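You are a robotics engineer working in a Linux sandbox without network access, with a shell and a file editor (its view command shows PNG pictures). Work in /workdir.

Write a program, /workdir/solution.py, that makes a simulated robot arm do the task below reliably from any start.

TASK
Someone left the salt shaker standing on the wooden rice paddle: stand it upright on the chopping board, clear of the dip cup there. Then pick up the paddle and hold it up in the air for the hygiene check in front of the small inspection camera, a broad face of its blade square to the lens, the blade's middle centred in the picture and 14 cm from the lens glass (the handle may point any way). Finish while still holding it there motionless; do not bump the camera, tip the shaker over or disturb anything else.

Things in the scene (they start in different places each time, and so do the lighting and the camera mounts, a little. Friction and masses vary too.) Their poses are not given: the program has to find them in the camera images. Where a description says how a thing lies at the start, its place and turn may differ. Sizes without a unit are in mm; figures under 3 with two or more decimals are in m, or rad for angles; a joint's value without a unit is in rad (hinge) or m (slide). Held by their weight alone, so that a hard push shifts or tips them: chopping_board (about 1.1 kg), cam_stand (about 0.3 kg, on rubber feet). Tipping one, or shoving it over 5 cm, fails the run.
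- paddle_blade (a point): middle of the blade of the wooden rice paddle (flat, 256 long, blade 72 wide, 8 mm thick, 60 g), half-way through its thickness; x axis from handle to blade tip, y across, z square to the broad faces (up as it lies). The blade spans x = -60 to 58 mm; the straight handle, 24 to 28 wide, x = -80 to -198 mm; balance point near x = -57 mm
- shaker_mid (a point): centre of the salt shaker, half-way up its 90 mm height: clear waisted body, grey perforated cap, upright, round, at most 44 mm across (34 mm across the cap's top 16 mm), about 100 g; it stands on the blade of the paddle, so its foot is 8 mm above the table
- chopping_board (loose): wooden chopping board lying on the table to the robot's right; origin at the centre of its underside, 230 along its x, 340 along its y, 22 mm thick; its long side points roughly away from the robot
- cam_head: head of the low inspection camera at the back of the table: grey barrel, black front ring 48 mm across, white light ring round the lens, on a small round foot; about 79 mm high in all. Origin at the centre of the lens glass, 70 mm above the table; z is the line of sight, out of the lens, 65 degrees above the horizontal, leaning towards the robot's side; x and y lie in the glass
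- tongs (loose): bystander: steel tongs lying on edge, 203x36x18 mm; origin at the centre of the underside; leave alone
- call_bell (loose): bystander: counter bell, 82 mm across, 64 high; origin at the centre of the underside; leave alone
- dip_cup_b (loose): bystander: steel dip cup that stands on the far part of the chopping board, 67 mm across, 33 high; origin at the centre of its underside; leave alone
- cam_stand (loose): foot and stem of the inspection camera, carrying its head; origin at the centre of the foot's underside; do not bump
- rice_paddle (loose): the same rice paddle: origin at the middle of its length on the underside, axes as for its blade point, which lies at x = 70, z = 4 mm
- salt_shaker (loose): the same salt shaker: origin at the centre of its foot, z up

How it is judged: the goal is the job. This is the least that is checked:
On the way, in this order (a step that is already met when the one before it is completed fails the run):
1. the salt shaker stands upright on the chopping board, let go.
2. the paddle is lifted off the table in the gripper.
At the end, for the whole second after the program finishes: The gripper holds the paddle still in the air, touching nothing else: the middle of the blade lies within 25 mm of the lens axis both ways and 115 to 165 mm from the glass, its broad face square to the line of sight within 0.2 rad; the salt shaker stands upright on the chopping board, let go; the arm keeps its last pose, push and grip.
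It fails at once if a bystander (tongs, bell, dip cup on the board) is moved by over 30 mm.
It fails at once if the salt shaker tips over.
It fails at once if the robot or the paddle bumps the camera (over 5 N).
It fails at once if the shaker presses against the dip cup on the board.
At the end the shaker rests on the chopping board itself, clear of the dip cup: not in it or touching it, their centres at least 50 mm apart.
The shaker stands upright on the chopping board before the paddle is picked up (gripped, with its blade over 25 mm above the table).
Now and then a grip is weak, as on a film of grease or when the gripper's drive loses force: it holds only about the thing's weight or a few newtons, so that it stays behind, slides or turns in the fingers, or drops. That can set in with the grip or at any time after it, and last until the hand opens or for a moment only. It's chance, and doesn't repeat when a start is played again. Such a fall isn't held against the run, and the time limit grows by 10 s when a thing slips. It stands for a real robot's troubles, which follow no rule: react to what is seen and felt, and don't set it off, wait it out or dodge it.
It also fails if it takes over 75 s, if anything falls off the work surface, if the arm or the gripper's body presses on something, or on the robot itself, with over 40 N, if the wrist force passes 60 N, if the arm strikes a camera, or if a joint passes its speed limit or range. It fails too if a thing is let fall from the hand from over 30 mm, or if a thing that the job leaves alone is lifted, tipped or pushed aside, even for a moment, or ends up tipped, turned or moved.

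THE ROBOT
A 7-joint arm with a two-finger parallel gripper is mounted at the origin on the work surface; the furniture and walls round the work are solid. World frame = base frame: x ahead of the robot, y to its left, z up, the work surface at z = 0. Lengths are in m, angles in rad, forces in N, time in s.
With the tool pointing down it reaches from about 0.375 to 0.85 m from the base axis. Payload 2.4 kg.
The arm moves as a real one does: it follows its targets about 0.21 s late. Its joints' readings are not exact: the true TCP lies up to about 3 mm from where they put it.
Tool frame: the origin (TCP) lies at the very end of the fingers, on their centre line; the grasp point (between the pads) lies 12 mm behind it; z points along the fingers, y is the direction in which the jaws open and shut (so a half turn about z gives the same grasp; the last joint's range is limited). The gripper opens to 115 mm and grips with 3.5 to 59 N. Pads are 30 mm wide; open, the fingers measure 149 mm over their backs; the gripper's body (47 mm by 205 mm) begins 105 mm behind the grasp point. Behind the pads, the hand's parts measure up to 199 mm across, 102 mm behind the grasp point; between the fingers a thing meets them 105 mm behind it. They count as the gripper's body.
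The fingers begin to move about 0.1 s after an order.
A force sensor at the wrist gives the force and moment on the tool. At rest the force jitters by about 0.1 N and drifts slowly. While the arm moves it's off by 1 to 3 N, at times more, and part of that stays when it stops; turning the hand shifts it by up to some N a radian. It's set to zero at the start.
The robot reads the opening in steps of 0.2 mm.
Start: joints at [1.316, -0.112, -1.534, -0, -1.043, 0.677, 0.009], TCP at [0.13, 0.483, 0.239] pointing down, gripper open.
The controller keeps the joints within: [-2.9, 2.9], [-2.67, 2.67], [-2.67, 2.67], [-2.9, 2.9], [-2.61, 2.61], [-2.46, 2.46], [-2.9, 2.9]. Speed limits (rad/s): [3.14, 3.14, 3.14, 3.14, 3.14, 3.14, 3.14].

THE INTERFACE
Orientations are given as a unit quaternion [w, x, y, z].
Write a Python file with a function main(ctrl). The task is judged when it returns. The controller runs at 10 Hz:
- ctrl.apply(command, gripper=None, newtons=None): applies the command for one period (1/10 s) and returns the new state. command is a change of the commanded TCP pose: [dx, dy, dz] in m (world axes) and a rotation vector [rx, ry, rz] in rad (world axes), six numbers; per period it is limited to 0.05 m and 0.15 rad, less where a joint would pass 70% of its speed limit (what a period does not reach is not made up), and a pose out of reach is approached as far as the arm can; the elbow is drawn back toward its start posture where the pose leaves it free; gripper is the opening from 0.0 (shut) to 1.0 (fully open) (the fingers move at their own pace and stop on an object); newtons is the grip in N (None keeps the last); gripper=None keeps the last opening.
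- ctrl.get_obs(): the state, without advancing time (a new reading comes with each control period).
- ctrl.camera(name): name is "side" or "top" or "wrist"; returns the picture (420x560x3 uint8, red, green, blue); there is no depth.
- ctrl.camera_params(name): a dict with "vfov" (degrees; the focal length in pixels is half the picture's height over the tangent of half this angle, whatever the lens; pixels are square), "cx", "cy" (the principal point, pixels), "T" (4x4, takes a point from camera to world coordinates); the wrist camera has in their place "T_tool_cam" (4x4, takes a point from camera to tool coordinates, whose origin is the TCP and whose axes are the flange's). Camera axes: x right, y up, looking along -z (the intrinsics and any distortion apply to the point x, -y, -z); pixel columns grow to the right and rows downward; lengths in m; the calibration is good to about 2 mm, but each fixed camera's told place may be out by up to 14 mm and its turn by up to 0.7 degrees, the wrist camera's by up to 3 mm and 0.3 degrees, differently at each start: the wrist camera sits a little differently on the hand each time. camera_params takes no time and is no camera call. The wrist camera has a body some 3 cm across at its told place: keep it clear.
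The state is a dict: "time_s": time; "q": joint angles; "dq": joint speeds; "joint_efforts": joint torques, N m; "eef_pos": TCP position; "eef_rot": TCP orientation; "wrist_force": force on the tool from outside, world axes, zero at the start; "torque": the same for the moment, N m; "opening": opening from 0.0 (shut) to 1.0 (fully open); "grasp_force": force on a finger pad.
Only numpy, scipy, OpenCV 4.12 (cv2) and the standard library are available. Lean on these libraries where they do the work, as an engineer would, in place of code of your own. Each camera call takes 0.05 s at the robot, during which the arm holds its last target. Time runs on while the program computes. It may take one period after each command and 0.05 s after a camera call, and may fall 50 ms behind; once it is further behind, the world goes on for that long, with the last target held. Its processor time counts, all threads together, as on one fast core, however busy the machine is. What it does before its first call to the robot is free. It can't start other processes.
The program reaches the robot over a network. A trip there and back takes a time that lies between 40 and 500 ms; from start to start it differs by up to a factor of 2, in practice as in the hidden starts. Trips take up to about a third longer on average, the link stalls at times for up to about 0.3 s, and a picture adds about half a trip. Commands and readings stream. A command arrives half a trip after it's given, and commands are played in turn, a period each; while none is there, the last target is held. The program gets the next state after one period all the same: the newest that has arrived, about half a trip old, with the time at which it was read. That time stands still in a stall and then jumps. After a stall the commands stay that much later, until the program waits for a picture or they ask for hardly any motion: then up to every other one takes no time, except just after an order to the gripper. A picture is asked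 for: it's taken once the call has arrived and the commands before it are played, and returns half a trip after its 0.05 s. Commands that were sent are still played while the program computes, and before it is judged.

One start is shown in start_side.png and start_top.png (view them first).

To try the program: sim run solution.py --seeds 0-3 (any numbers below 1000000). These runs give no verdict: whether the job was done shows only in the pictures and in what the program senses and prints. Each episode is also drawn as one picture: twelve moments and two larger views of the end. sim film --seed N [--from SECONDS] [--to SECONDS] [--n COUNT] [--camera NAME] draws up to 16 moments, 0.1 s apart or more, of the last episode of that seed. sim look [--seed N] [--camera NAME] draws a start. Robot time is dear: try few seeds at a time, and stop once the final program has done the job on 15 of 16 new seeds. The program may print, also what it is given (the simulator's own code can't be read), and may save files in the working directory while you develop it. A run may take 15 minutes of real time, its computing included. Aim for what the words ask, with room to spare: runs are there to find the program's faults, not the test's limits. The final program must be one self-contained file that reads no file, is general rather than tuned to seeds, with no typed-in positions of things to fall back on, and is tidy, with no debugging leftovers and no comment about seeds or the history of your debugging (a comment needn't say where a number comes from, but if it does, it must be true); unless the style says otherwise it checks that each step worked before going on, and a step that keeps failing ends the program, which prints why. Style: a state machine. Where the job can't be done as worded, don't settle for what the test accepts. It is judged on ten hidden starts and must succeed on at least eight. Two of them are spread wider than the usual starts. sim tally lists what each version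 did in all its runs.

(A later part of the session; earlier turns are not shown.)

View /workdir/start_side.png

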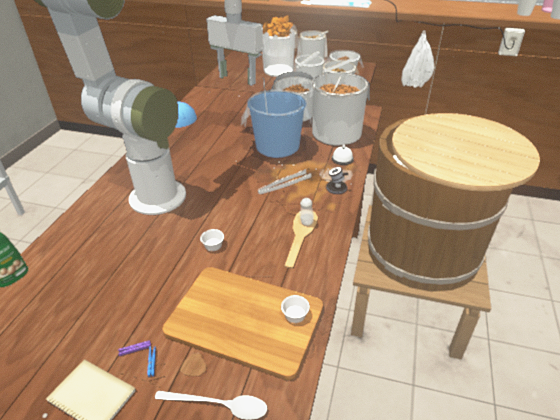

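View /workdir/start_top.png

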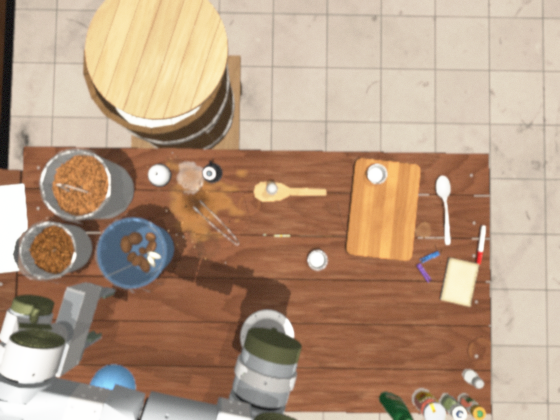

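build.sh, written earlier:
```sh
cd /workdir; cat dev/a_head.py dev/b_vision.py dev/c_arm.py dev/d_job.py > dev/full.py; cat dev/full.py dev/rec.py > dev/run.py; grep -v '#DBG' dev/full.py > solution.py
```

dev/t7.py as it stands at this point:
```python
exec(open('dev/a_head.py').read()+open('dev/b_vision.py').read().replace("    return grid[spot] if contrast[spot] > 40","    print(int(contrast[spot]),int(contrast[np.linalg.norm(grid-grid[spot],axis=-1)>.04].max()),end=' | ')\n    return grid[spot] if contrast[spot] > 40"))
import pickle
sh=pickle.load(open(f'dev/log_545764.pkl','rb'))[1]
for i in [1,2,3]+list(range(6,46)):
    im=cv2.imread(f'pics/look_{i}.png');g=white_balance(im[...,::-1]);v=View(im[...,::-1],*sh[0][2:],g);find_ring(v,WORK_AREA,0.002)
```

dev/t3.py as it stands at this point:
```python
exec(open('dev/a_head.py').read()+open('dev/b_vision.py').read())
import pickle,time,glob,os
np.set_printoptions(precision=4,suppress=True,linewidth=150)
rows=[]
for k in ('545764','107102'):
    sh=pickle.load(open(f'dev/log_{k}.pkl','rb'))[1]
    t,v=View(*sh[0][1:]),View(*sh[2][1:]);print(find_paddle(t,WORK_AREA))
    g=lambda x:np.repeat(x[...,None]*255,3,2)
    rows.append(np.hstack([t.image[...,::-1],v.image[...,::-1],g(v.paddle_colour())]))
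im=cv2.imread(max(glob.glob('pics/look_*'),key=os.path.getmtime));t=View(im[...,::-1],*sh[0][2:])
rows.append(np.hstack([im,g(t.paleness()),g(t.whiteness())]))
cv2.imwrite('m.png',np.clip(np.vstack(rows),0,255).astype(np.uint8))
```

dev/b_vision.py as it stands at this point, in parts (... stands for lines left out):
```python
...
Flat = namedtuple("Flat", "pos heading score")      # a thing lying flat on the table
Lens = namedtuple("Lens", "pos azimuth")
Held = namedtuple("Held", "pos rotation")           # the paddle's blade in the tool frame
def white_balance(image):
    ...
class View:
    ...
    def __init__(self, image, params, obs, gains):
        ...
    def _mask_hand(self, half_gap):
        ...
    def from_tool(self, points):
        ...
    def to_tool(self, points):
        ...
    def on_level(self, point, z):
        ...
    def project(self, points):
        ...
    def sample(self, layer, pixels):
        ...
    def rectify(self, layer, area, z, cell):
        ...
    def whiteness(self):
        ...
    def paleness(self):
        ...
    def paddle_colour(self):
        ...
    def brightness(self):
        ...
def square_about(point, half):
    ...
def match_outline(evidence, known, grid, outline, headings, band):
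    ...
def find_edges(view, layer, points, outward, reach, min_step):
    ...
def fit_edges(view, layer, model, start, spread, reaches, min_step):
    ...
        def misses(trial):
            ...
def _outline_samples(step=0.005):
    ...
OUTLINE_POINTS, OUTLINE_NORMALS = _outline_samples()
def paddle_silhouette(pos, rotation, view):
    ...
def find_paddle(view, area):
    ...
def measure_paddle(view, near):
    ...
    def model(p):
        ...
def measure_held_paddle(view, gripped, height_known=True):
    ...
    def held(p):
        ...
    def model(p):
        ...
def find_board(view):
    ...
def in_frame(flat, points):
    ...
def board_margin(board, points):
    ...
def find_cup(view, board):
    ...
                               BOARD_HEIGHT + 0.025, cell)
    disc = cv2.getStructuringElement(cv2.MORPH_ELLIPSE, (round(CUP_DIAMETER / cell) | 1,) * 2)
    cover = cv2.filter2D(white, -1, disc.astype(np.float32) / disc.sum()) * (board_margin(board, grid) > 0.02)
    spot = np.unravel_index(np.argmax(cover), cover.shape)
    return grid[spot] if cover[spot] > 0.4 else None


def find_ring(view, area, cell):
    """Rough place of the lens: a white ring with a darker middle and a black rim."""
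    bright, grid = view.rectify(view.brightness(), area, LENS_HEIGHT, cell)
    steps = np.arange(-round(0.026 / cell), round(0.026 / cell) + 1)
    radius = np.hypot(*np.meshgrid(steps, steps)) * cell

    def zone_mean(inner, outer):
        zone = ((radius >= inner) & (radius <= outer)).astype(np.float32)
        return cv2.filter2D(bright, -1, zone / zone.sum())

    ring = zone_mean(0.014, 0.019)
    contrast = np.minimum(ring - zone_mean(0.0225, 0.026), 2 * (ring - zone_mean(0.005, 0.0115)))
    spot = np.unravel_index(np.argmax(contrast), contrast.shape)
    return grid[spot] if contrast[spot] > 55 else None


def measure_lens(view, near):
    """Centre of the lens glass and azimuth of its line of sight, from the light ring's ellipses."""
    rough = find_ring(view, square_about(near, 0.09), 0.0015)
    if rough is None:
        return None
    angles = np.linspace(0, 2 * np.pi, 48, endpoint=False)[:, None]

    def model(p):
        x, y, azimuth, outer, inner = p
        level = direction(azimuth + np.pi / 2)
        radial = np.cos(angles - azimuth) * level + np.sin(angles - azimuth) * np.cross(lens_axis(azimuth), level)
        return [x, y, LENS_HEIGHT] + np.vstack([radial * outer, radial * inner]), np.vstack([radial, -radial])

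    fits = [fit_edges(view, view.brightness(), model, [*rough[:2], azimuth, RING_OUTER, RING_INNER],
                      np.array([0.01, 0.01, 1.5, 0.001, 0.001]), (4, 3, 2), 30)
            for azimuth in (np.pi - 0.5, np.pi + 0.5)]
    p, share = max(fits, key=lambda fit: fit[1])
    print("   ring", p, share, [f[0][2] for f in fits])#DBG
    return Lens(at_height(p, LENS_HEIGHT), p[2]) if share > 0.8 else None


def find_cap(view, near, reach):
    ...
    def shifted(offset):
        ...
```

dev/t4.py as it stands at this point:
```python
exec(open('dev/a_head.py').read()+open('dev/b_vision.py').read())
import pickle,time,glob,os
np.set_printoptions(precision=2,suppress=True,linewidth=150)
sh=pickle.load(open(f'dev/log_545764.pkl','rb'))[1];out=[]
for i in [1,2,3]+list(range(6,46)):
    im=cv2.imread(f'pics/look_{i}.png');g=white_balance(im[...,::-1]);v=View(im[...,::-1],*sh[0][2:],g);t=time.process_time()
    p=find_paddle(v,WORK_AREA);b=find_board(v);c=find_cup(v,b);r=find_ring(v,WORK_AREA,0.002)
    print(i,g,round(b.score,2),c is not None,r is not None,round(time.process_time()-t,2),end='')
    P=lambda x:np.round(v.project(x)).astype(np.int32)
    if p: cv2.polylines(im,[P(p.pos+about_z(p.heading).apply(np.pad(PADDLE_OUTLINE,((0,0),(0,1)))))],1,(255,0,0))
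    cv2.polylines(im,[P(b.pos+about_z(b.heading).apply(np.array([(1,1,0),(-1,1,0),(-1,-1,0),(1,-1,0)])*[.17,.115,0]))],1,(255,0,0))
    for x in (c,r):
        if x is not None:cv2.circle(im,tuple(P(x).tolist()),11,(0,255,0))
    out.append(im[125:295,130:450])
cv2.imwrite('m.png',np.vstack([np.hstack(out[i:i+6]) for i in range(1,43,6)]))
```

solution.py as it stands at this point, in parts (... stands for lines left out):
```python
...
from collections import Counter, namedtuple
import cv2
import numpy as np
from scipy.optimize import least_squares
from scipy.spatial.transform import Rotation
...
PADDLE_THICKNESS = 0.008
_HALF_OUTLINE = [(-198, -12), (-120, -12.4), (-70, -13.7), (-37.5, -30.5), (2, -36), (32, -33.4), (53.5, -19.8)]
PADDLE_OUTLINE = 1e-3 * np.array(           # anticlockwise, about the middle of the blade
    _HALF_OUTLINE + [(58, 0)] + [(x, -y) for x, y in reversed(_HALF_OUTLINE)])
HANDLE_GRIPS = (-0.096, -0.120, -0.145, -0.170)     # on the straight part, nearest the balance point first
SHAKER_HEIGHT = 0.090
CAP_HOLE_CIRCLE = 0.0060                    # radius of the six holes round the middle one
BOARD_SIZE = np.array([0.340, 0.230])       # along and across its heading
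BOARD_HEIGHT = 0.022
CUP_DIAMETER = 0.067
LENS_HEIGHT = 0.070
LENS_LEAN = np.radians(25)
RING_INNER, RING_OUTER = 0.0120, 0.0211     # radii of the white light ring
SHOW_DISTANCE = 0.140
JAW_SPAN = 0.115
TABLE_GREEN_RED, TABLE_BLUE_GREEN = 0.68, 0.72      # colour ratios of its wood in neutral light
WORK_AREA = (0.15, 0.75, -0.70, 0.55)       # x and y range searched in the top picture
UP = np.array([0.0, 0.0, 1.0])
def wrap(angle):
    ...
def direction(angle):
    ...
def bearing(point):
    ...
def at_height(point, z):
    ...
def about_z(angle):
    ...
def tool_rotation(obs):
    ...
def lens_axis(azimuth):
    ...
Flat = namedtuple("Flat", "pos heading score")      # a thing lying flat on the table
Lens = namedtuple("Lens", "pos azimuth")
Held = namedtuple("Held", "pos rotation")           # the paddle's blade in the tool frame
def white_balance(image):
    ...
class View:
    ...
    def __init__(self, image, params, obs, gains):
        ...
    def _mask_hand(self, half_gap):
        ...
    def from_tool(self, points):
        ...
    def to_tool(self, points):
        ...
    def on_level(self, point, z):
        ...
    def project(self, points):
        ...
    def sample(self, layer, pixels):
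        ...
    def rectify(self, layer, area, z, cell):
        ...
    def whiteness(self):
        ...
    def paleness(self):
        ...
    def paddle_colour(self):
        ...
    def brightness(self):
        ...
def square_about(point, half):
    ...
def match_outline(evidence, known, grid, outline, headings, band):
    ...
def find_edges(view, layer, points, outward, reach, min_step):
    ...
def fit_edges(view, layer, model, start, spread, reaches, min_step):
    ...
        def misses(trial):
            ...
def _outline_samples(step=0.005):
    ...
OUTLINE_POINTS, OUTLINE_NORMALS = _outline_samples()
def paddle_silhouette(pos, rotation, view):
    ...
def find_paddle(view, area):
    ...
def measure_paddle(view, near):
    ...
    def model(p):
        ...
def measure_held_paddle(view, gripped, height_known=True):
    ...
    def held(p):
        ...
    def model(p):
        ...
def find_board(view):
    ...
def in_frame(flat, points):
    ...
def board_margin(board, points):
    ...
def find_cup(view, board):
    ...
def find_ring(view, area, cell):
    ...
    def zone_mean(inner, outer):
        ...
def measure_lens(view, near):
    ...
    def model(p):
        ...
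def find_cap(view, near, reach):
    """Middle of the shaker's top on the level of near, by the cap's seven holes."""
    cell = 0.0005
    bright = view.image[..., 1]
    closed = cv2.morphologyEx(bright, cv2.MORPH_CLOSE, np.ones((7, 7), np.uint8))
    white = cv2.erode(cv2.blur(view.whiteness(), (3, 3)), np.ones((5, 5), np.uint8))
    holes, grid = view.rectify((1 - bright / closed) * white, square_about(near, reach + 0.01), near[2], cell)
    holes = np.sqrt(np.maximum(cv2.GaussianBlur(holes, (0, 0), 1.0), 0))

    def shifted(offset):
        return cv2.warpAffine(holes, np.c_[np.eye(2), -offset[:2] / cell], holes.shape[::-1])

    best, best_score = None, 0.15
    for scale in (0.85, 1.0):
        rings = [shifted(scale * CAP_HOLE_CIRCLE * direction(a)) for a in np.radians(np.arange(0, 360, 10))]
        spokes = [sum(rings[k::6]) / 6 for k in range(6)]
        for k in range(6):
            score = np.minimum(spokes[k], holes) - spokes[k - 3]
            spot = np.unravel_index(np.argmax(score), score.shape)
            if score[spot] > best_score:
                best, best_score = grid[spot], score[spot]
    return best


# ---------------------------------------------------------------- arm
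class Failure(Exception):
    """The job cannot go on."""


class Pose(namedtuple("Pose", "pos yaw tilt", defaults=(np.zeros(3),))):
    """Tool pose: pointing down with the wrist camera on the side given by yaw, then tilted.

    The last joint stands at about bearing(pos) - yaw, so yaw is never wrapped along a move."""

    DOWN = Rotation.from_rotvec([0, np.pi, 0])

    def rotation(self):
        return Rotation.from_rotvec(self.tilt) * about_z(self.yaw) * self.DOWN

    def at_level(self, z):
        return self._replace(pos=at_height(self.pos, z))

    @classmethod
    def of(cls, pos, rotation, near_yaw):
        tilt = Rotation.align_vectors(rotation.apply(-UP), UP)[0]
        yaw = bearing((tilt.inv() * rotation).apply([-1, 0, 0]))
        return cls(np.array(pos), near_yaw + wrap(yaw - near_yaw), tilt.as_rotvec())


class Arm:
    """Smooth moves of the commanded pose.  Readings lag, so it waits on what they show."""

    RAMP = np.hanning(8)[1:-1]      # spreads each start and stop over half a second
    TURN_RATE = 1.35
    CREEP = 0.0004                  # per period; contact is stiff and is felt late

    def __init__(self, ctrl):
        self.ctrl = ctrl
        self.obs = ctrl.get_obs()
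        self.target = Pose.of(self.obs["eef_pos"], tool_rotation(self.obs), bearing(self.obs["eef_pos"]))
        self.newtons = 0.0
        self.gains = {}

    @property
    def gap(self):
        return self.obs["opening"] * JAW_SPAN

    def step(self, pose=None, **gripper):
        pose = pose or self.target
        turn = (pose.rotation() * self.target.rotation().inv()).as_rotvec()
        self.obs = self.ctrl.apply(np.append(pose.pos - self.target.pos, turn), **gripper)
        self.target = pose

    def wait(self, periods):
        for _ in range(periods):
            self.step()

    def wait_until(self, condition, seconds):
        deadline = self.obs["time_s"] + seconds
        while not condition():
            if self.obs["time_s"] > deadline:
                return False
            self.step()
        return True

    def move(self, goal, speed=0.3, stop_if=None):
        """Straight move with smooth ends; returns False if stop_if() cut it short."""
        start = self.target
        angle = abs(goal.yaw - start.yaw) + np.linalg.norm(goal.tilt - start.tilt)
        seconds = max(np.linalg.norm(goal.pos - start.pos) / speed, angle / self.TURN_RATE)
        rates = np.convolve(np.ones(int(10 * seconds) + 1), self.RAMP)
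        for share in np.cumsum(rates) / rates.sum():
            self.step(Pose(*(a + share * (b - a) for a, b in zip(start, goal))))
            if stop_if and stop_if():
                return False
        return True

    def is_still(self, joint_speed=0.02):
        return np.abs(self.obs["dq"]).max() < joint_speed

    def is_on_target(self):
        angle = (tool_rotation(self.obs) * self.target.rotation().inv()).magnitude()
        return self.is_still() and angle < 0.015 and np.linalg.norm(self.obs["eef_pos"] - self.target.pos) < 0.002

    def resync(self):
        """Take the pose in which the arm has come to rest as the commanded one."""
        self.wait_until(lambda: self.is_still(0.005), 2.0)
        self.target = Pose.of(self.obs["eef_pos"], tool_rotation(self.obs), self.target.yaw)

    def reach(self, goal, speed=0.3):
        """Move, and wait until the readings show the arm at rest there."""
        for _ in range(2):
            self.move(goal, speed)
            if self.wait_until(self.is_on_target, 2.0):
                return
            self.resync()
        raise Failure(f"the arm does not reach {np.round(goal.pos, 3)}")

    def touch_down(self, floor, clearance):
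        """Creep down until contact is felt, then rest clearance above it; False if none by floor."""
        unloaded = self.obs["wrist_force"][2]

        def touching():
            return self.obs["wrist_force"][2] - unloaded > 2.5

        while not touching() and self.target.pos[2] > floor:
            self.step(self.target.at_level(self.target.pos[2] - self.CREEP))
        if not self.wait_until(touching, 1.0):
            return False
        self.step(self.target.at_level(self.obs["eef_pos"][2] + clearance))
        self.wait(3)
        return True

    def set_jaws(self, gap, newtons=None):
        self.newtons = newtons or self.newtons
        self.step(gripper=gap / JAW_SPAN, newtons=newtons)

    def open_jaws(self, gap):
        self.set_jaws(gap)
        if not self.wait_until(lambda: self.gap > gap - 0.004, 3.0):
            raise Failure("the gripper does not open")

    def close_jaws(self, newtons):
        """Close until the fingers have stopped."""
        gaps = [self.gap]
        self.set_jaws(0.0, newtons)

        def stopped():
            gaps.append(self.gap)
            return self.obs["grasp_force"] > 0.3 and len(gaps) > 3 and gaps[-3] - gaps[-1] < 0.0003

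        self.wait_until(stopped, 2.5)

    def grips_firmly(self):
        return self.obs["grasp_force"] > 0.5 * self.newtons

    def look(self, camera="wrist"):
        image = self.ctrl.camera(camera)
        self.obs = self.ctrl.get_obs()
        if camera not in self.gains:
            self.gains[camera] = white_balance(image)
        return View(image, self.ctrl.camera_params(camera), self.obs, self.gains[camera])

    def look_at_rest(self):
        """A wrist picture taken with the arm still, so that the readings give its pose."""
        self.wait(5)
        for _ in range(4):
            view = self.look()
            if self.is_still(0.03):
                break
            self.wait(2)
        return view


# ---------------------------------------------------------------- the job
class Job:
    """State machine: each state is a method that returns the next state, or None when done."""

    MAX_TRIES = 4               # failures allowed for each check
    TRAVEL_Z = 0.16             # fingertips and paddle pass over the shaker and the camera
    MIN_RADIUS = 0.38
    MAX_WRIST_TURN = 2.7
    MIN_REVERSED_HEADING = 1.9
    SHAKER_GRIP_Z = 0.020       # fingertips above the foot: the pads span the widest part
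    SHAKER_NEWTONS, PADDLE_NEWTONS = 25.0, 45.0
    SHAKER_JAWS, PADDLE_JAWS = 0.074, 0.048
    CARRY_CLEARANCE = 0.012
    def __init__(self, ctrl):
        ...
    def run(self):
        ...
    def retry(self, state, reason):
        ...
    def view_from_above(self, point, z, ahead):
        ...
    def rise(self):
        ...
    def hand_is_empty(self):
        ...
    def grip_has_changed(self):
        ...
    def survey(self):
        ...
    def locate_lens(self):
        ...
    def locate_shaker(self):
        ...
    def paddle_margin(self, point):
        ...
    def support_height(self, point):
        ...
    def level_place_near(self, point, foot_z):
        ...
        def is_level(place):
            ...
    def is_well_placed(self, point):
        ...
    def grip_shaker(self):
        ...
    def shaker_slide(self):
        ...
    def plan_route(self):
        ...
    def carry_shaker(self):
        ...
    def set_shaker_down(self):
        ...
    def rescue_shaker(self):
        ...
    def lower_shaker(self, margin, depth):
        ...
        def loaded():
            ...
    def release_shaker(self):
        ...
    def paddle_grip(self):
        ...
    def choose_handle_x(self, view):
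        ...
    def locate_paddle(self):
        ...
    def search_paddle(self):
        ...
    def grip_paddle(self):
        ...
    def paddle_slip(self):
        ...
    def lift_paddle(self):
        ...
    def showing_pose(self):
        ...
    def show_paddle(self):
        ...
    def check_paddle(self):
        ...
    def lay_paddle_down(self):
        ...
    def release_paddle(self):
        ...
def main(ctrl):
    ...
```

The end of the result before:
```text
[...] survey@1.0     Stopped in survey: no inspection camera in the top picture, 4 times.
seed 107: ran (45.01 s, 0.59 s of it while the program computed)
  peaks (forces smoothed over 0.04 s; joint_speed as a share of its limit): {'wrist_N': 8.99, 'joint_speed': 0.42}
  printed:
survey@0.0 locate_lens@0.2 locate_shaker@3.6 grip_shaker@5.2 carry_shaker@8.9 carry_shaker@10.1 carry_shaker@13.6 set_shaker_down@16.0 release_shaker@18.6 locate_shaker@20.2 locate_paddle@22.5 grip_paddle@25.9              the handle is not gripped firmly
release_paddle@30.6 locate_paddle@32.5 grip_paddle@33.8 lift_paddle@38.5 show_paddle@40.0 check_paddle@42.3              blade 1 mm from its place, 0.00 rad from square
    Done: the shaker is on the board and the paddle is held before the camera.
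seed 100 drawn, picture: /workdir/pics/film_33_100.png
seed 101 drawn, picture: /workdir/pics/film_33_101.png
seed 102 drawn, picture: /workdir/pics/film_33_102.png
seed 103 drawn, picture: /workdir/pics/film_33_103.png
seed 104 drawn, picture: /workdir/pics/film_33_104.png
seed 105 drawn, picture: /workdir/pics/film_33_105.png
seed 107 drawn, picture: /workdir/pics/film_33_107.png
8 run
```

```bash
cd /workdir; sim look --seed 106 --camera top; sim look --seed 106 --camera side; sim film --seed 102 --from 27 --to 31 --n 12 --camera wrist; python3 - <<'E'
import cv2,numpy as np
a=cv2.imread('pics/look_46.png');b=cv2.imread('pics/look_47.png')
cv2.imwrite('m.png',np.hstack([a,b,cv2.resize(a[120:225,120:260],(560,420),interpolation=cv2.INTER_CUBIC)]))
E
sed -i 's/for i in \[1,2,3\]+list(range(6,46))/for i in [46]/' dev/t7.py; sed -i 's/> 40/> 55/g' dev/t7.py; python3 dev/t7.py
```

View /workdir/m.png

View /workdir/pics/part_3_102.png

```text
picture: /workdir/pics/look_46.png
picture: /workdir/pics/look_47.png
picture: /workdir/pics/part_3_102.png
42 35 |
```

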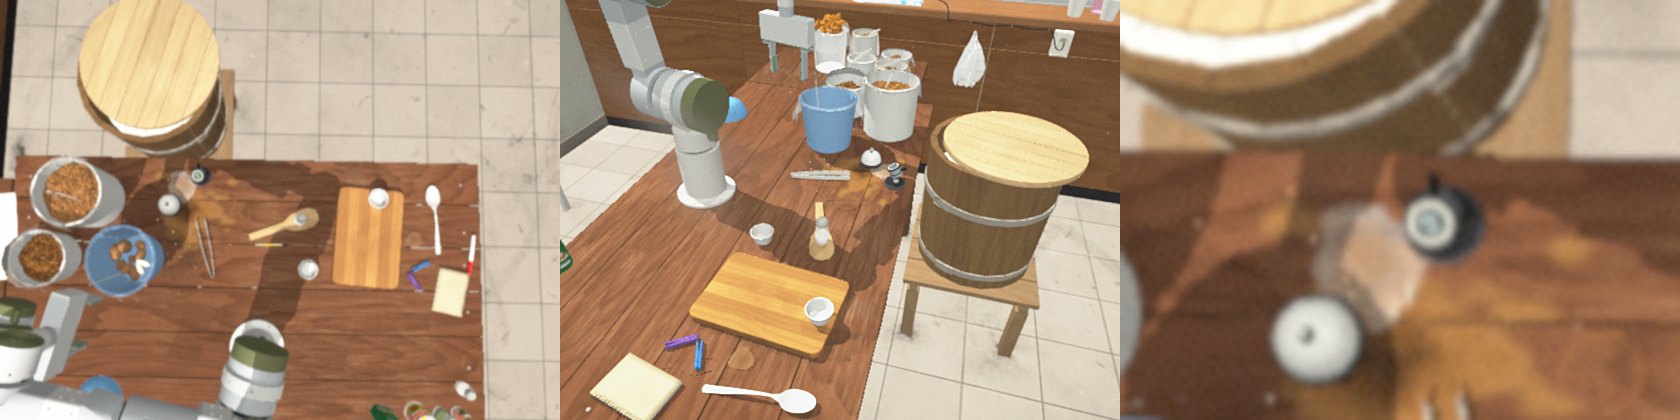

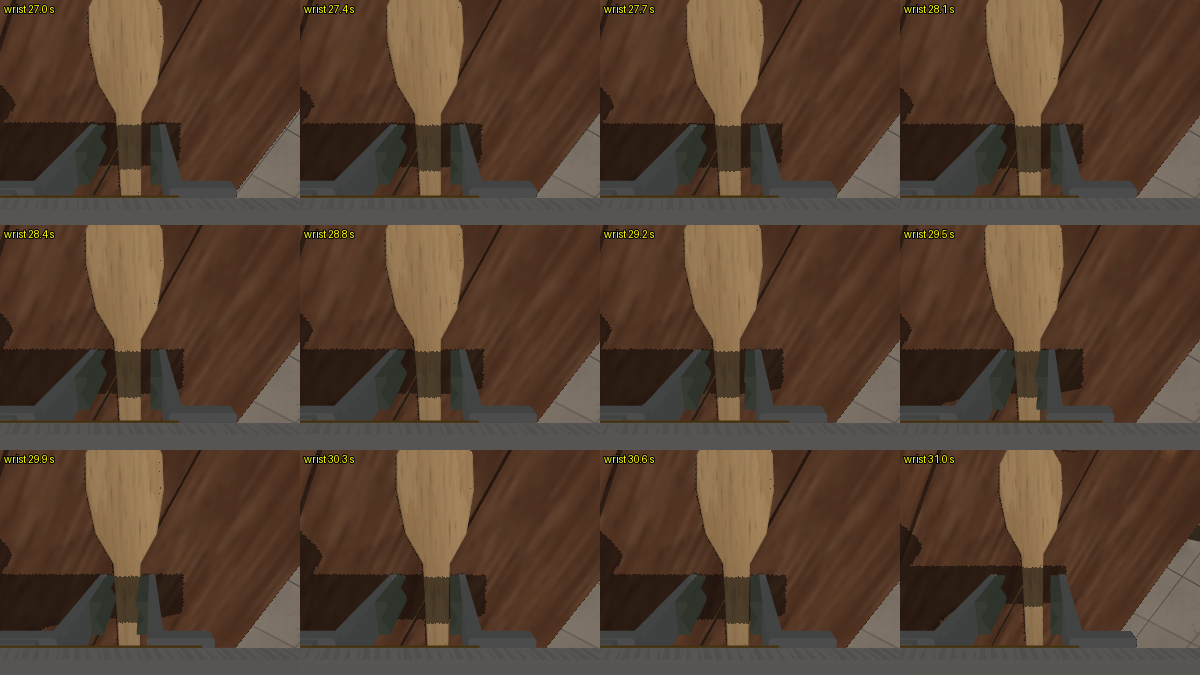

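```bash
cd /workdir; sim run dev/run.py --seeds 102 > out.txt; sim run dev/run.py --seeds 107 >> out.txt; grep -E "^seed|peaks|touch|gap|log|firm" out.txt
for s in $(seq 52 81); do sim look --seed $s --camera top >/dev/null; done
cat > dev/t7.py <<'E'
exec(open('dev/a_head.py').read()+open('dev/b_vision.py').read())
import pickle,glob
def score(view,area,cell):
    bright, grid = view.rectify(view.brightness(), area, LENS_HEIGHT, cell)
    light,_=view.rectify(view.image.max(axis=2), area, LENS_HEIGHT, cell)
    steps = np.arange(-round(0.026 / cell), round(0.026 / cell) + 1)
    radius = np.hypot(*np.meshgrid(steps, steps)) * cell
    def zm(l,inner, outer):
        zone = ((radius >= inner) & (radius <= outer)).astype(np.float32)
        return cv2.filter2D(l, -1, zone / zone.sum())
    ring=zm(bright,.014,.019)
    c=(ring-zm(light,.0225,.026)+.5*np.minimum(ring-zm(light,.008,.0115),20))/(ring+30)
    spot = np.unravel_index(np.argmax(c), c.shape);c2=np.where(np.linalg.norm(grid-grid[spot],axis=-1)>.04,c,-1);s2=np.unravel_index(np.argmax(c2), c.shape)
    old=find_ring(view,area,cell)
    print('%.2f %.2f'%(c[spot],c2[s2]),grid[s2][:2].round(2),None if old is None else int(1000*np.linalg.norm(old-grid[spot])),end=' | ');return grid[spot]
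sh=pickle.load(open(f'dev/log_545764.pkl','rb'))[1]
for i in [46,1,2,3]+list(range(6,46))+list(range(48,78)):
    im=cv2.imread(f'pics/look_{i}.png');g=white_balance(im[...,::-1]);v=View(im[...,::-1],*sh[0][2:],g);score(v,WORK_AREA,0.002)
print()
for f in glob.glob('dev/log_*'):
    sh=pickle.load(open(f,'rb'))[1]
    if sh[1][0]=='wrist':
        r=score(View(*sh[0][1:],white_balance(sh[0][1])),WORK_AREA,.002);score(View(*sh[1][1:],white_balance(sh[1][1])),square_about(r,.09),.0015);print()
E
python3 dev/t7.py
```

```text
seed 102: ran (43.46 s, 0.53 s of it while the program computed)
  peaks (forces smoothed over 0.04 s; joint_speed as a share of its limit): {'wrist_N': 7.27, 'joint_speed': 0.43}
        gap 0.04179569892473118 7.127720925200265
             the shaker is not gripped firmly
        gap 0.04129010579257717 25.0000065294239
       touch [ 0.4424 -0.4047  0.0418] [ 0.4421 -0.4045  0.0402] [-0.1463  0.3676  0.9991]
       touch [ 0.5097 -0.1164  0.0015] [ 0.5095 -0.1162  0.0002] [-0.5659 -0.2324  2.623 ]
        gap 0.02595378078390565 45.320341787746656 [1.1086 1.1989 3.0273]
        gap 0.02595378078390565 44.97727651207242
        gap 0.02595378078390565 44.97743806316066
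        gap 0.02595378078390565 44.9769309101066
    log 132595 margin [1.58 2.2  0.67 2.63 1.52 1.73 0.61] qend [ 0.56 -0.46 -2.   -0.27 -0.97  0.29 -0.82]
seed 102 drawn, picture: /workdir/pics/film_34_102.png
seed 107: ran (37.43 s, 0.44 s of it while the program computed)
  peaks (forces smoothed over 0.04 s; joint_speed as a share of its limit): {'wrist_N': 9.05, 'joint_speed': 0.42}
        gap 0.04112157474852583 25.00033434808529
       touch [ 0.4224 -0.4004  0.0419] [ 0.4222 -0.4003  0.0402] [-0.6105  0.3481  0.9509]
       touch [ 0.4781 -0.0047  0.0014] [ 0.4779 -0.0044 -0.0002] [-0.3518  0.4138  3.4522]
        gap 0.02595378078390565 45.47364147581071 [2.1039 1.8682 2.4446]
        gap 0.02595378078390565 44.98309053797183
        gap 0.02595378078390565 44.9828285592869
        gap 0.02595378078390565 44.98215078359344
    log 627875 margin [1.58 1.96 0.54 2.87 1.48 1.78 0.76] qend [ 0.13 -0.71 -2.13 -0.03 -1.07  0.21 -1.47]
seed 107 drawn, picture: /workdir/pics/film_35_107.png
0.34 0.14 [ 0.52 -0.55] None | 0.36 0.09 [ 0.57 -0.56] 4 | 0.42 0.12 [0.28 0.4 ] 2 | 0.38 0.13 [ 0.55 -0.57] 2 | 0.38 0.09 [ 0.37 -0.7 ] 0 | 0.39 0.07 [0.75 0.22] 0 | 0.38 0.12 [ 0.29 -0.13] 2 | 0.36 0.15 [0.28 0.43] 0 | 0.32 0.06 [0.75 0.23] 2 | 0.47 0.10 [ 0.5  -0.58] 0 | 0.37 0.13 [ 0.56 -0.53] 2 | 0.38 0.13 [ 0.48 -0.58] 0 | 0.44 0.11 [ 0.52 -0.55] 0 | 0.39 0.10 [ 0.53 -0.57] 2 | 0.37 0.10 [0.75 0.2 ] 0 | 0.41 0.12 [ 0.28 -0.13] 0 | 0.37 0.11 [0.29 0.4 ] 2 | 0.34 0.15 [ 0.27 -0.13] 2 | 0.38 0.13 [ 0.53 -0.56] 2 | 0.45 0.12 [ 0.51 -0.54] 0 | 0.41 0.13 [ 0.52 -0.55] 0 | 0.42 0.10 [ 0.52 -0.56] 2 | 0.46 0.20 [ 0.53 -0.35] 0 | 0.44 0.14 [0.29 0.42] 2 | 0.43 0.13 [ 0.53 -0.55] 0 | 0.41 0.14 [ 0.52 -0.58] 2 | 0.37 0.10 [0.28 0.41] 2 | 0.34 0.10 [ 0.53 -0.56] 2 | 0.36 0.12 [0.54 0.53] 2 | 0.42 0.10 [0.75 0.34] 2 | 0.43 0.12 [0.75 0.49] 2 | 0.38 0.11 [0.55 0.53] 2 | 0.37 0.13 [0.28 0.4 ] 2 | 0.38 0.11 [0.26 0.41] 2 | 0.40 0.12 [ 0.26 -0.13] 2 | 0.33 0.05 [ 0.4 -0.7] 2 | 0.45 0.10 [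 0.5  -0.34] 0 | 0.40 0.14 [ 0.5  -0.56] 2 | 0.33 0.10 [0.29 0.4 ] 0 | 0.36 0.13 [0.27 0.4 ] 2 | 0.45 0.07 [0.75 0.21] 0 | 0.44 0.20 [0.29 0.4 ] 2 | 0.39 0.12 [0.58 0.41] 2 | 0.30 0.11 [0.75 0.25] 2 | 0.39 0.12 [0.52 0.38] 0 | 0.42 0.12 [ 0.5  -0.59] 2 | 0.38 0.11 [ 0.5  -0.55] 2 | 0.39 0.12 [0.27 0.43] 2 | 0.45 0.13 [ 0.55 -0.54] 2 | 0.45 0.13 [ 0.52 -0.58] 2 | 0.37 0.15 [ 0.29 -0.12] 0 | 0.36 0.09 [ 0.53 -0.54] 0 | 0.40 0.11 [ 0.51 -0.59] 2 | 0.38 0.13 [ 0.56 -0.58] 0 | 0.40 0.10 [0.75 0.5 ] 2 | 0.44 0.15 [ 0.27 -0.15] 0 | 0.41 0.08 [0.48 0.54] 2 | 0.41 0.16 [ 0.28 -0.13] 0 | 0.38 0.10 [0.75 0.22] 2 | 0.37 0.12 [0.28 0.38] 2 | 0.37 0.14 [ 0.47 -0.55] 2 | 0.43 0.15 [ 0.53 -0.55] 0 | 0.34 0.11 [ 0.53 -0.54] 2 | 0.37 0.11 [ 0.29 -0.14] 2 | 0.36 0.15 [ 0.54 -0.54] 0 | 0.45 0.10 [ 0.49 -0.54] 0 | 0.45 0.13 [ 0.54 -0.58] 0 | 0.44 0.10 [ 0.49 -0.54] 0 | 0.40 0.16 [ 0.52 -0.58] 0 | 0.44 0.12 [ 0.55 -0.55] 2 | 0.36 0.11 [ 0.52 -0.56] 2 | 0.41 0.12 [ 0.25 -0.12] 0 | 0.37 0.13 [ 0.52 -0.55] 2 | 0.38 0.12 [ 0.56 -0.56] 2 | 
0.38 0.12 [ 0.55 -0.58] 2 | 0.40 0.12 [0.5  0.41] 1 | 
0.41 0.12 [ 0.54 -0.57] 2 | 0.51 0.07 [0.51 0.37] 0 | 
0.44 0.17 [ 0.28 -0.17] 0 | 0.48 -0.21 [0.67 0.08] 0 | 
0.39 0.12 [0.26 0.37] 2 | 0.41 0.18 [0.55 0.34] 1 | 
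0.41 0.13 [ 0.55 -0.57] 2 | 0.51 -0.19 [0.57 0.25] 0 | 
0.40 0.13 [ 0.49 -0.59] 0 | 0.56 0.21 [0.53 0.36] 0 | 
0.32 0.07 [ 0.53 -0.58] 2 | 0.41 0.13 [0.56 0.35] 2 | 
0.45 0.09 [0.75 0.46] 0 | 0.56 -0.12 [0.44 0.08] 0 | 
0.34 0.11 [ 0.55 -0.58] 2 | 0.46 -0.33 [0.58 0.25] 0 | 
0.38 0.11 [ 0.54 -0.57] 2 | 0.32 -0.36 [0.54 0.22] 1 | 
0.43 0.10 [0.75 0.48] 0 | 0.54 -0.52 [0.53 0.01] 0 |
```

```bash
cd /workdir; python3 - <<'E'
import pickle,numpy as np
np.set_printoptions(precision=4,suppress=True,linewidth=170)
for k,a,b in (('773741',26.2,28.6),('773741',39.2,41.3),('132595',8.3,9.8)):
    log,sh=pickle.load(open(f'dev/log_{k}.pkl','rb'));print()
    for o,c,k in log:
        if a<o['time_s']<b: print(round(o['time_s'],2),c[2].round(4),k,o['eef_pos'],o['wrist_force'].round(1),round(o['opening']*115,1),round(o['grasp_force'],1))
E
sim film --seed 102 --from 0 --to 1 --n 1 >/dev/null; sed -i 's/for i in \[1,2,3\]+list(range(6,46))/for i in [1,46]+list(range(48,78))/; s/range(1,43,6)/range(1,31,6)/' dev/t4.py
python3 - <<'E'
s=open('/workdir/dev/b_vision.py').read()
i=s.index("def find_ring");j=s.index("def measure_lens")
s=s[:i]+'''def find_ring(view, area, cell):
    """Rough place of the lens: a white ring in a black rim.  Its middle is dark unless the glass glints."""
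    white, grid = view.rectify(view.brightness(), area, LENS_HEIGHT, cell)
    not_black, _ = view.rectify(view.image.max(axis=2), area, LENS_HEIGHT, cell)
    steps = np.arange(-round(0.026 / cell), round(0.026 / cell) + 1)
    radius = np.hypot(*np.meshgrid(steps, steps)) * cell

    def zone_mean(layer, inner, outer):
        zone = ((radius >= inner) & (radius <= outer)).astype(np.float32)
        return cv2.filter2D(layer, -1, zone / zone.sum())

    ring = zone_mean(white, 0.014, 0.019)
    rim, middle = zone_mean(not_black, 0.0225, 0.026), zone_mean(not_black, 0.008, 0.0115)
    contrast = (ring - rim + 0.5 * np.minimum(ring - middle, 20)) / (ring + 30)
    spot = np.unravel_index(np.argmax(contrast), contrast.shape)
    return grid[spot] if contrast[spot] > 0.15 else None


'''+s[j:]
open('/workdir/dev/b_vision.py','w').write(s)
E
python3 dev/t4.py | tr '\n' ' '
```

View /workdir/m.png

```text

26.3 0.0 {} [ 0.5111 -0.0519  0.0015] [-2.2 -0.   5.8] 53.9 3.1
26.4 0.0 {} [ 0.5111 -0.0519  0.0015] [-2.3 -0.1  6. ] 53.9 3.2
26.5 0.0 {'gripper': 0.0, 'newtons': 45.0} [ 0.5111 -0.0519  0.0015] [-2.2 -0.   6.3] 53.9 3.3
26.6 0.0 {} [ 0.5111 -0.0519  0.0015] [-2.2 -0.   6.3] 53.9 3.4
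26.7 0.0 {} [ 0.5123 -0.0528  0.0014] [ 1.4 -2.6  2.3] 49.9 1.3
26.8 0.0 {} [ 0.5121 -0.0524  0.0014] [ 0.8 -1.5  2.3] 38.6 1.4
26.9 0.0 {} [ 0.512  -0.0525  0.0014] [ 1.3 -2.2  1.2] 26.5 17.3
27.0 0.0 {} [ 0.512  -0.0525  0.0014] [ 0.6 -1.7  2.1] 26.0 45.3
27.1 0.0 {} [ 0.512  -0.0525  0.0014] [ 0.6 -1.8  2.1] 26.0 45.3
27.2 0.0 {} [ 0.5119 -0.0524  0.0014] [ 1.1 -1.6  0.7] 26.0 45.0
27.3 0.0005 {} [ 0.5104 -0.052   0.0015] [ 0.2 -0.6 -0.4] 26.0 45.1
27.4 0.0019 {} [ 0.5095 -0.0519  0.0016] [-0.4 -0.4 -1.3] 26.0 44.9
27.5 0.0042 {} [ 0.5093 -0.0519  0.0018] [-0.3 -0.5 -1.4] 26.0 44.9
27.6 0.0065 {} [ 0.5093 -0.0519  0.0023] [-0.2 -0.6 -1.5] 26.0 44.9
27.7 0.008 {} [ 0.5086 -0.0518  0.0035] [ 0.  -0.6 -1.4] 26.0 44.9
27.79 0.008 {} [ 0.5076 -0.0517  0.0062] [-1.  -0.6 -1.8] 26.0 44.9
27.9 0.0065 {} [ 0.5093 -0.0519  0.0131] [-0.2 -1.  -1.6] 26.0 44.9
28.0 0.0042 {} [ 0.5105 -0.052   0.0211] [-0.1 -0.6 -1.2] 26.0 44.9
28.09 0.0019 {} [ 0.5109 -0.0521  0.0282] [-0.6 -1.  -1.7] 26.0 44.9
28.2 0.0005 {} [ 0.5113 -0.0521  0.0355] [-1.  -0.6 -1.6] 26.0 44.9
28.3 0.0 {} [ 0.5113 -0.0521  0.0402] [-0.3 -0.7 -0.9] 26.3 13.4
28.4 0.0 {} [ 0.5114 -0.0521  0.0431] [-0.5 -0.8 -0.2] 13.5 0.0
28.5 0.0 {} [ 0.5109 -0.0521  0.0441] [-0.5 -0.6 -0.6] 1.7 0.0

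39.23 0.0025 {} [ 0.5106 -0.0529  0.0015] [-1.3 -0.4  3.7] 53.9 2.2
39.32 0.0 {} [ 0.5106 -0.0529  0.0015] [-2.2 -0.2  5.8] 53.9 3.0
39.42 0.0 {} [ 0.5106 -0.0529  0.0015] [-2.2 -0.1  6.4] 53.9 3.3
39.52 0.0 {} [ 0.5106 -0.0529  0.0015] [-2.3 -0.1  6.8] 53.9 3.7
39.62 0.0 {'gripper': 0.0, 'newtons': 45.0} [ 0.5106 -0.0529  0.0015] [-2.4 -0.2  6.7] 53.9 3.5
39.73 0.0 {} [ 0.5106 -0.0529  0.0015] [-2.4 -0.1  6.6] 53.9 3.5
39.83 0.0 {} [ 0.5119 -0.0537  0.0014] [ 1.7 -2.7  1.4] 49.0 0.8
39.92 0.0 {} [ 0.5118 -0.0533  0.0014] [ 1.5 -2.1  1.2] 37.6 0.7
40.02 0.0 {} [ 0.5116 -0.0534  0.0014] [ 0.8 -2.2  1.8] 26.1 45.3
40.12 0.0 {} [ 0.5116 -0.0533  0.0014] [ 0.8 -2.   2. ] 26.0 45.1
40.23 0.0 {} [ 0.5109 -0.053   0.0014] [-0.9 -0.8  4.9] 26.3 15.9
40.33 0.0 {} [ 0.5104 -0.053   0.0015] [-0.4 -0.9  2.5] 26.5 10.4
40.42 0.0 {} [ 0.5097 -0.0528  0.0015] [-0.4 -0.3  0.7] 26.5 10.2
40.52 0.0 {'gripper': 0.4695652173913043, 'newtons': None} [ 0.5093 -0.0528  0.0016] [-0.4 -0.5 -0.9] 26.5 10.1
40.62 0.0 {} [ 0.5093 -0.0528  0.0017] [-0.4 -0.6 -1.1] 26.5 10.3
40.73 0.0 {} [ 0.5096 -0.0528  0.002 ] [-0.4 -0.4 -0.4] 31.5 0.0
40.83 0.0 {} [ 0.5096 -0.0528  0.0021] [-0.5 -0.6 -0.6] 42.8 0.0
40.92 0.0 {} [ 0.5096 -0.0529  0.0022] [-0.3 -0.5 -0.4] 52.2 0.0
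41.02 0.0014 {} [ 0.5096 -0.0528  0.0022] [-0.5 -0.6 -0.5] 53.8 0.0
41.12 0.006 {} [ 0.5096 -0.0528  0.0022] [-0.5 -0.5 -0.5] 53.9 0.0
41.22 0.0131 {} [ 0.5096 -0.0528  0.0023] [-0.4 -0.4 -0.6] 53.9 0.0

8.31 0.0 {} [ 0.4516 -0.0197  0.0281] [ 0.1  0.1 -0.3] 58.6 0.0
8.41 0.0 {} [ 0.4515 -0.0197  0.028 ] [ 0.2 -0.1 -0.4] 46.3 0.4
8.51 0.0 {} [ 0.4515 -0.0197  0.028 ] [-0.  -0.1 -0. ] 41.3 25.0
8.61 0.0 {} [ 0.4515 -0.0197  0.028 ] [-0.1 -0.   0.2] 41.3 25.0
8.71 0.0 {} [ 0.4515 -0.0197  0.028 ] [-0.1  0.1  0.4] 41.3 25.0
9.05 0.0 {'gripper': 0.6434782608695652, 'newtons': None} [ 0.4516 -0.0196  0.0279] [-0.1  0.3  0.3] 41.8 7.1
9.15 0.0 {} [ 0.4516 -0.0196  0.0279] [-0.2  0.2  0.4] 41.8 7.1
9.25 0.0 {} [ 0.4516 -0.0197  0.0278] [-0.1 -0.1 -0.3] 47.7 0.0
9.35 0.0 {} [ 0.4516 -0.0197  0.0278] [ 0.1  0.1 -0.2] 59.2 0.0
9.45 0.0 {} [ 0.4516 -0.0197  0.0278] [ 0.   0.1 -0.5] 70.6 0.0
9.55 0.0014 {} [ 0.4516 -0.0197  0.0278] [-0.   0.1 -0.3] 73.6 0.0
9.64 0.006 {} [ 0.4516 -0.0197  0.0278] [ 0.  -0.  -0.3] 74.0 0.0
9.75 0.0132 {} [ 0.4516 -0.0197  0.0278] [ 0.   0.1 -0.3] 74.0 0.0
   match 0.75 1 [0.95 1.   1.07] 0.85 True True 0.31   match 0.79 46 [0.98 1.   1.02] 0.87 True True 0.34   match 0.80 48 [0.96 1.   1.03] 0.88 True True 0.25   match 0.74 49 [0.97 1.   1.03] 0.87 True True 0.28   match 0.82 50 [0.97 1.   1.01] 0.88 True True 0.22   match 0.72 51 [0.96 1.   1.05] 0.89 True True 0.22   match 0.76 52 [0.98 1.   1.02] 0.86 True True 0.22   match 0.77 53 [0.98 1.   1.03] 0.86 True True 0.22   match 0.80 54 [1. 1. 1.] 0.87 True True 0.22   match 0.75 55 [0.97 1.   1.03] 0.88 True True 0.22   match 0.70 56 [0.97 1.   1.02] 0.83 True True 0.23   match 0.78 57 [0.98 1.   1.  ] 0.86 True True 0.22   match 0.78 58 [0.96 1.   1.03] 0.88 True True 0.22   match 0.76 59 [0.98 1.   1.01] 0.87 True True 0.23   match 0.75 60 [0.96 1.   1.05] 0.88 True True 0.23   match 0.80 61 [1.   1.   1.02] 0.87 True True 0.22   match 0.82 62 [0.96 1.   1.04] 0.87 True True 0.23   match 0.77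 63 [0.93 1.   1.07] 0.87 True True 0.23   match 0.78 64 [0.99 1.   1.01] 0.89 True True 0.23   match 0.73 65 [0.98 1.   1.01] 0.87 True True 0.23   match 0.70 66 [1.01 1.   0.99] 0.87 True True 0.23   match 0.80 67 [0.99 1.   1.03] 0.89 True True 0.23   match 0.82 68 [0.99 1.   1.01] 0.87 True True 0.23   match 0.74 69 [0.97 1.   1.02] 0.88 True True 0.22   match 0.78 70 [0.96 1.   1.05] 0.84 True True 0.22   match 0.74 71 [0.96 1.   1.03] 0.89 True True 0.22   match 0.78 72 [1. 1. 1.] 0.88 True True 0.22   match 0.73 73 [0.95 1.   1.05] 0.88 True True 0.22   match 0.78 74 [1.02 1.   0.98] 0.89 True True 0.23   match 0.72 75 [1.   1.   1.01] 0.85 True True 0.22   match 0.73 76 [0.98 1.   1.03] 0.88 True True 0.23   match 0.80 77 [0.99 1.   1.02] 0.89 True True 0.23
```

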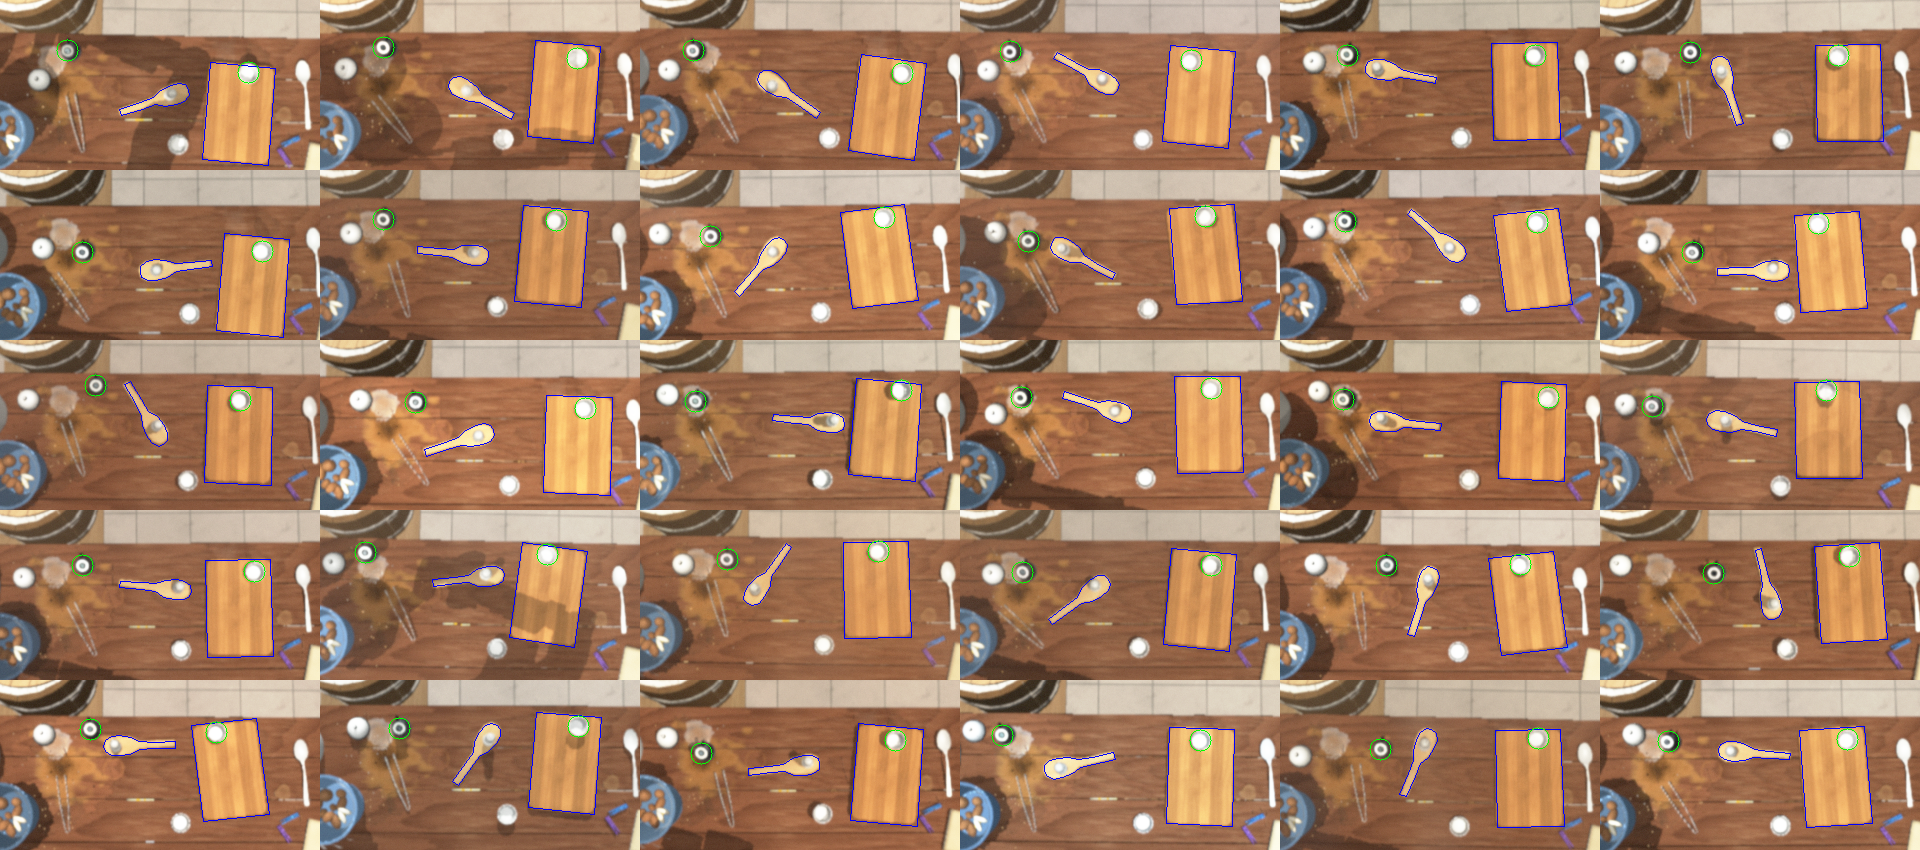

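```bash
cd /workdir; python3 - <<'E'
def between(a,b,new):
    global s
    i=s.index(a);j=s.index(b,i);s=s[:i]+new+s[j:]
def rep(a,b):
    global s
    assert a in s,a
    s=s.replace(a,b)
s=open('dev/c_arm.py').read()
rep('''        while not touching() and self.target.pos[2] > floor:
            self.step(self.target.at_level(self.target.pos[2] - self.CREEP))
''','''        last_read = None
        while not touching() and self.target.pos[2] > floor:
            stalled, last_read = self.obs["time_s"] == last_read, self.obs["time_s"]
            self.step(None if stalled else self.target.at_level(self.target.pos[2] - self.CREEP))
''')
between("        gaps = [self.gap]","    def grips_firmly",'''        start_gap = self.gap
        gaps = {}       # by time of reading, so that a stalled link does not pass for a stop
        self.set_jaws(0.0, newtons)

        def stopped():
            gaps[self.obs["time_s"]] = self.gap
            recent = list(gaps.values())[-3:]
            return len(recent) == 3 and np.ptp(recent) < 0.0003 and self.gap < start_gap - 0.005

        self.wait_until(stopped, 2.5)

''')
rep("> 0.5 * self.newtons","> 0.75 * self.newtons")
open('dev/c_arm.py','w').write(s)
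s=open('dev/d_job.py').read()
rep("= 25.0, 45.0","= 25.0, 28.0")
open('dev/d_job.py','w').write(s)
E
sh dev/build.sh; awk 'length>120' solution.py; sim run solution.py --seeds 106 > f1.txt;  sim run solution.py --seeds 200-207 >> f1.txt; awk '/^ +[0-9.]+ s  /{printf "%s@%s ", $3,$1; next}{print}' f1.txt
```

```text
seed 106: ran (35.19 s, 0.5 s of it while the program computed)
  peaks (forces smoothed over 0.04 s; joint_speed as a share of its limit): {'wrist_N': 9.03, 'joint_speed': 0.35}
  printed:
survey@0.0 locate_lens@0.1 locate_shaker@3.4 grip_shaker@6.0 carry_shaker@9.3 carry_shaker@10.5 carry_shaker@12.1 set_shaker_down@14.5 release_shaker@17.1 locate_shaker@18.6 locate_paddle@20.2 grip_paddle@22.4 lift_paddle@27.1 show_paddle@28.5 check_paddle@32.4              blade 1 mm from its place, 0.01 rad from square
    Done: the shaker is on the board and the paddle is held before the camera.
seed 106 drawn, picture: /workdir/pics/film_36_106.png
1 run
seed 200: ran (34.73 s, 0.33 s of it while the program computed)
  peaks (forces smoothed over 0.04 s; joint_speed as a share of its limit): {'wrist_N': 7.35, 'joint_speed': 0.39}
  printed:
survey@0.0 locate_lens@0.1 locate_shaker@3.3 grip_shaker@5.1 carry_shaker@8.5 carry_shaker@9.6 carry_shaker@12.3 set_shaker_down@14.7 release_shaker@17.3 locate_shaker@18.8 locate_paddle@20.6 grip_paddle@23.6 lift_paddle@28.2 show_paddle@29.7 check_paddle@32.0              blade 2 mm from its place, 0.01 rad from square
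    Done: the shaker is on the board and the paddle is held before the camera.
seed 201: ran (35.44 s, 0.33 s of it while the program computed)
  peaks (forces smoothed over 0.04 s; joint_speed as a share of its limit): {'wrist_N': 11.23, 'joint_speed': 0.35}
  printed:
survey@0.0 locate_lens@0.2 locate_shaker@3.4 grip_shaker@5.4 carry_shaker@8.9 carry_shaker@10.1 carry_shaker@12.4 set_shaker_down@14.8 release_shaker@17.6 locate_shaker@19.2 locate_paddle@21.0 grip_paddle@23.4 lift_paddle@28.1 show_paddle@29.6 check_paddle@32.7              blade 1 mm from its place, 0.01 rad from square
    Done: the shaker is on the board and the paddle is held before the camera.
seed 202: ran (34.58 s, 0.48 s of it while the program computed)
  peaks (forces smoothed over 0.04 s; joint_speed as a share of its limit): {'wrist_N': 11.91, 'joint_speed': 0.35}
  printed:
survey@0.0 locate_lens@0.1 locate_shaker@3.1 grip_shaker@5.3 carry_shaker@8.5 carry_shaker@9.7 carry_shaker@12.4 set_shaker_down@14.7 release_shaker@17.4 locate_shaker@18.9 locate_paddle@20.6 grip_paddle@22.8 lift_paddle@27.6 show_paddle@29.1 check_paddle@32.1              blade 2 mm from its place, 0.02 rad from square
    Done: the shaker is on the board and the paddle is held before the camera.
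seed 203: ran (36.09 s, 0.41 s of it while the program computed)
  peaks (forces smoothed over 0.04 s; joint_speed as a share of its limit): {'wrist_N': 9.23, 'joint_speed': 0.56}
  printed:
survey@0.0 locate_lens@0.1 locate_shaker@3.0 grip_shaker@5.2 carry_shaker@8.5 carry_shaker@9.7 carry_shaker@11.5 set_shaker_down@13.9 release_shaker@16.5 locate_shaker@18.0 locate_paddle@19.7 grip_paddle@22.3 lift_paddle@27.1 show_paddle@28.7 check_paddle@33.5              blade 0 mm from its place, 0.01 rad from square
    Done: the shaker is on the board and the paddle is held before the camera.
seed 204: ran (35.53 s, 0.41 s of it while the program computed)
  peaks (forces smoothed over 0.04 s; joint_speed as a share of its limit): {'wrist_N': 7.77, 'joint_speed': 0.31}
  printed:
survey@0.0 locate_lens@0.1 locate_shaker@3.2 grip_shaker@5.7 carry_shaker@9.1 carry_shaker@10.3 carry_shaker@12.8 set_shaker_down@15.2 release_shaker@17.9 locate_shaker@19.4 locate_paddle@21.1 grip_paddle@23.4 lift_paddle@28.0 show_paddle@29.5 check_paddle@32.9              blade 2 mm from its place, 0.01 rad from square
    Done: the shaker is on the board and the paddle is held before the camera.
seed 205: ran (61.98 s, 0.4 s of it while the program computed)
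  peaks (forces smoothed over 0.04 s; joint_speed as a share of its limit): {'wrist_N': 29.17, 'joint_speed': 0.53}
  printed:
survey@0.0 locate_lens@0.1 locate_shaker@3.0 grip_shaker@5.8 carry_shaker@9.2 carry_shaker@10.4 carry_shaker@11.8 set_shaker_down@14.2 release_shaker@16.8 locate_shaker@18.3 locate_paddle@19.8 grip_paddle@22.1 lift_paddle@26.8              the paddle slips when lifted
lay_paddle_down@28.3 release_paddle@28.3 locate_paddle@30.1 grip_paddle@31.4              the handle is not gripped firmly
release_paddle@36.2 locate_paddle@38.0 grip_paddle@39.3 lift_paddle@44.0              the paddle slips when lifted
lay_paddle_down@45.4 release_paddle@45.4 locate_paddle@47.3 grip_paddle@48.6 lift_paddle@53.3 show_paddle@54.8 check_paddle@59.2              blade 0 mm from its place, 0.00 rad from square
    Done: the shaker is on the board and the paddle is held before the camera.
seed 206: ran (35.56 s, 0.42 s of it while the program computed)
  peaks (forces smoothed over 0.04 s; joint_speed as a share of its limit): {'wrist_N': 11.51, 'joint_speed': 0.35}
  printed:
survey@0.0 locate_lens@0.2 locate_shaker@3.2 grip_shaker@5.3 carry_shaker@8.7 carry_shaker@9.9 carry_shaker@12.5 set_shaker_down@14.9 release_shaker@17.5 locate_shaker@19.0 locate_paddle@20.7 grip_paddle@23.7 lift_paddle@28.4 show_paddle@29.9              the grip on the paddle falters
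show_paddle@31.8 check_paddle@32.9              blade 1 mm from its place, 0.01 rad from square
    Done: the shaker is on the board and the paddle is held before the camera.
seed 207: ran (34.46 s, 0.39 s of it while the program computed)
  peaks (forces smoothed over 0.04 s; joint_speed as a share of its limit): {'wrist_N': 7.08, 'joint_speed': 0.34}
  printed:
survey@0.0 locate_lens@0.1 locate_shaker@3.1 grip_shaker@5.1 carry_shaker@8.5 carry_shaker@9.6 carry_shaker@11.9 set_shaker_down@14.4 release_shaker@17.0 locate_shaker@18.5 locate_paddle@20.1 grip_paddle@23.4 lift_paddle@27.9 show_paddle@29.4 check_paddle@31.8              blade 1 mm from its place, 0.01 rad from square
    Done: the shaker is on the board and the paddle is held before the camera.
seed 200 drawn, picture: /workdir/pics/film_44_200.png
seed 201 drawn, picture: /workdir/pics/film_44_201.png
seed 202 drawn, picture: /workdir/pics/film_44_202.png
seed 203 drawn, picture: /workdir/pics/film_44_203.png
seed 204 drawn, picture: /workdir/pics/film_44_204.png
seed 205 drawn, picture: /workdir/pics/film_44_205.png
seed 206 drawn, picture: /workdir/pics/film_44_206.png
seed 207 drawn, picture: /workdir/pics/film_44_207.png
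8 run
```

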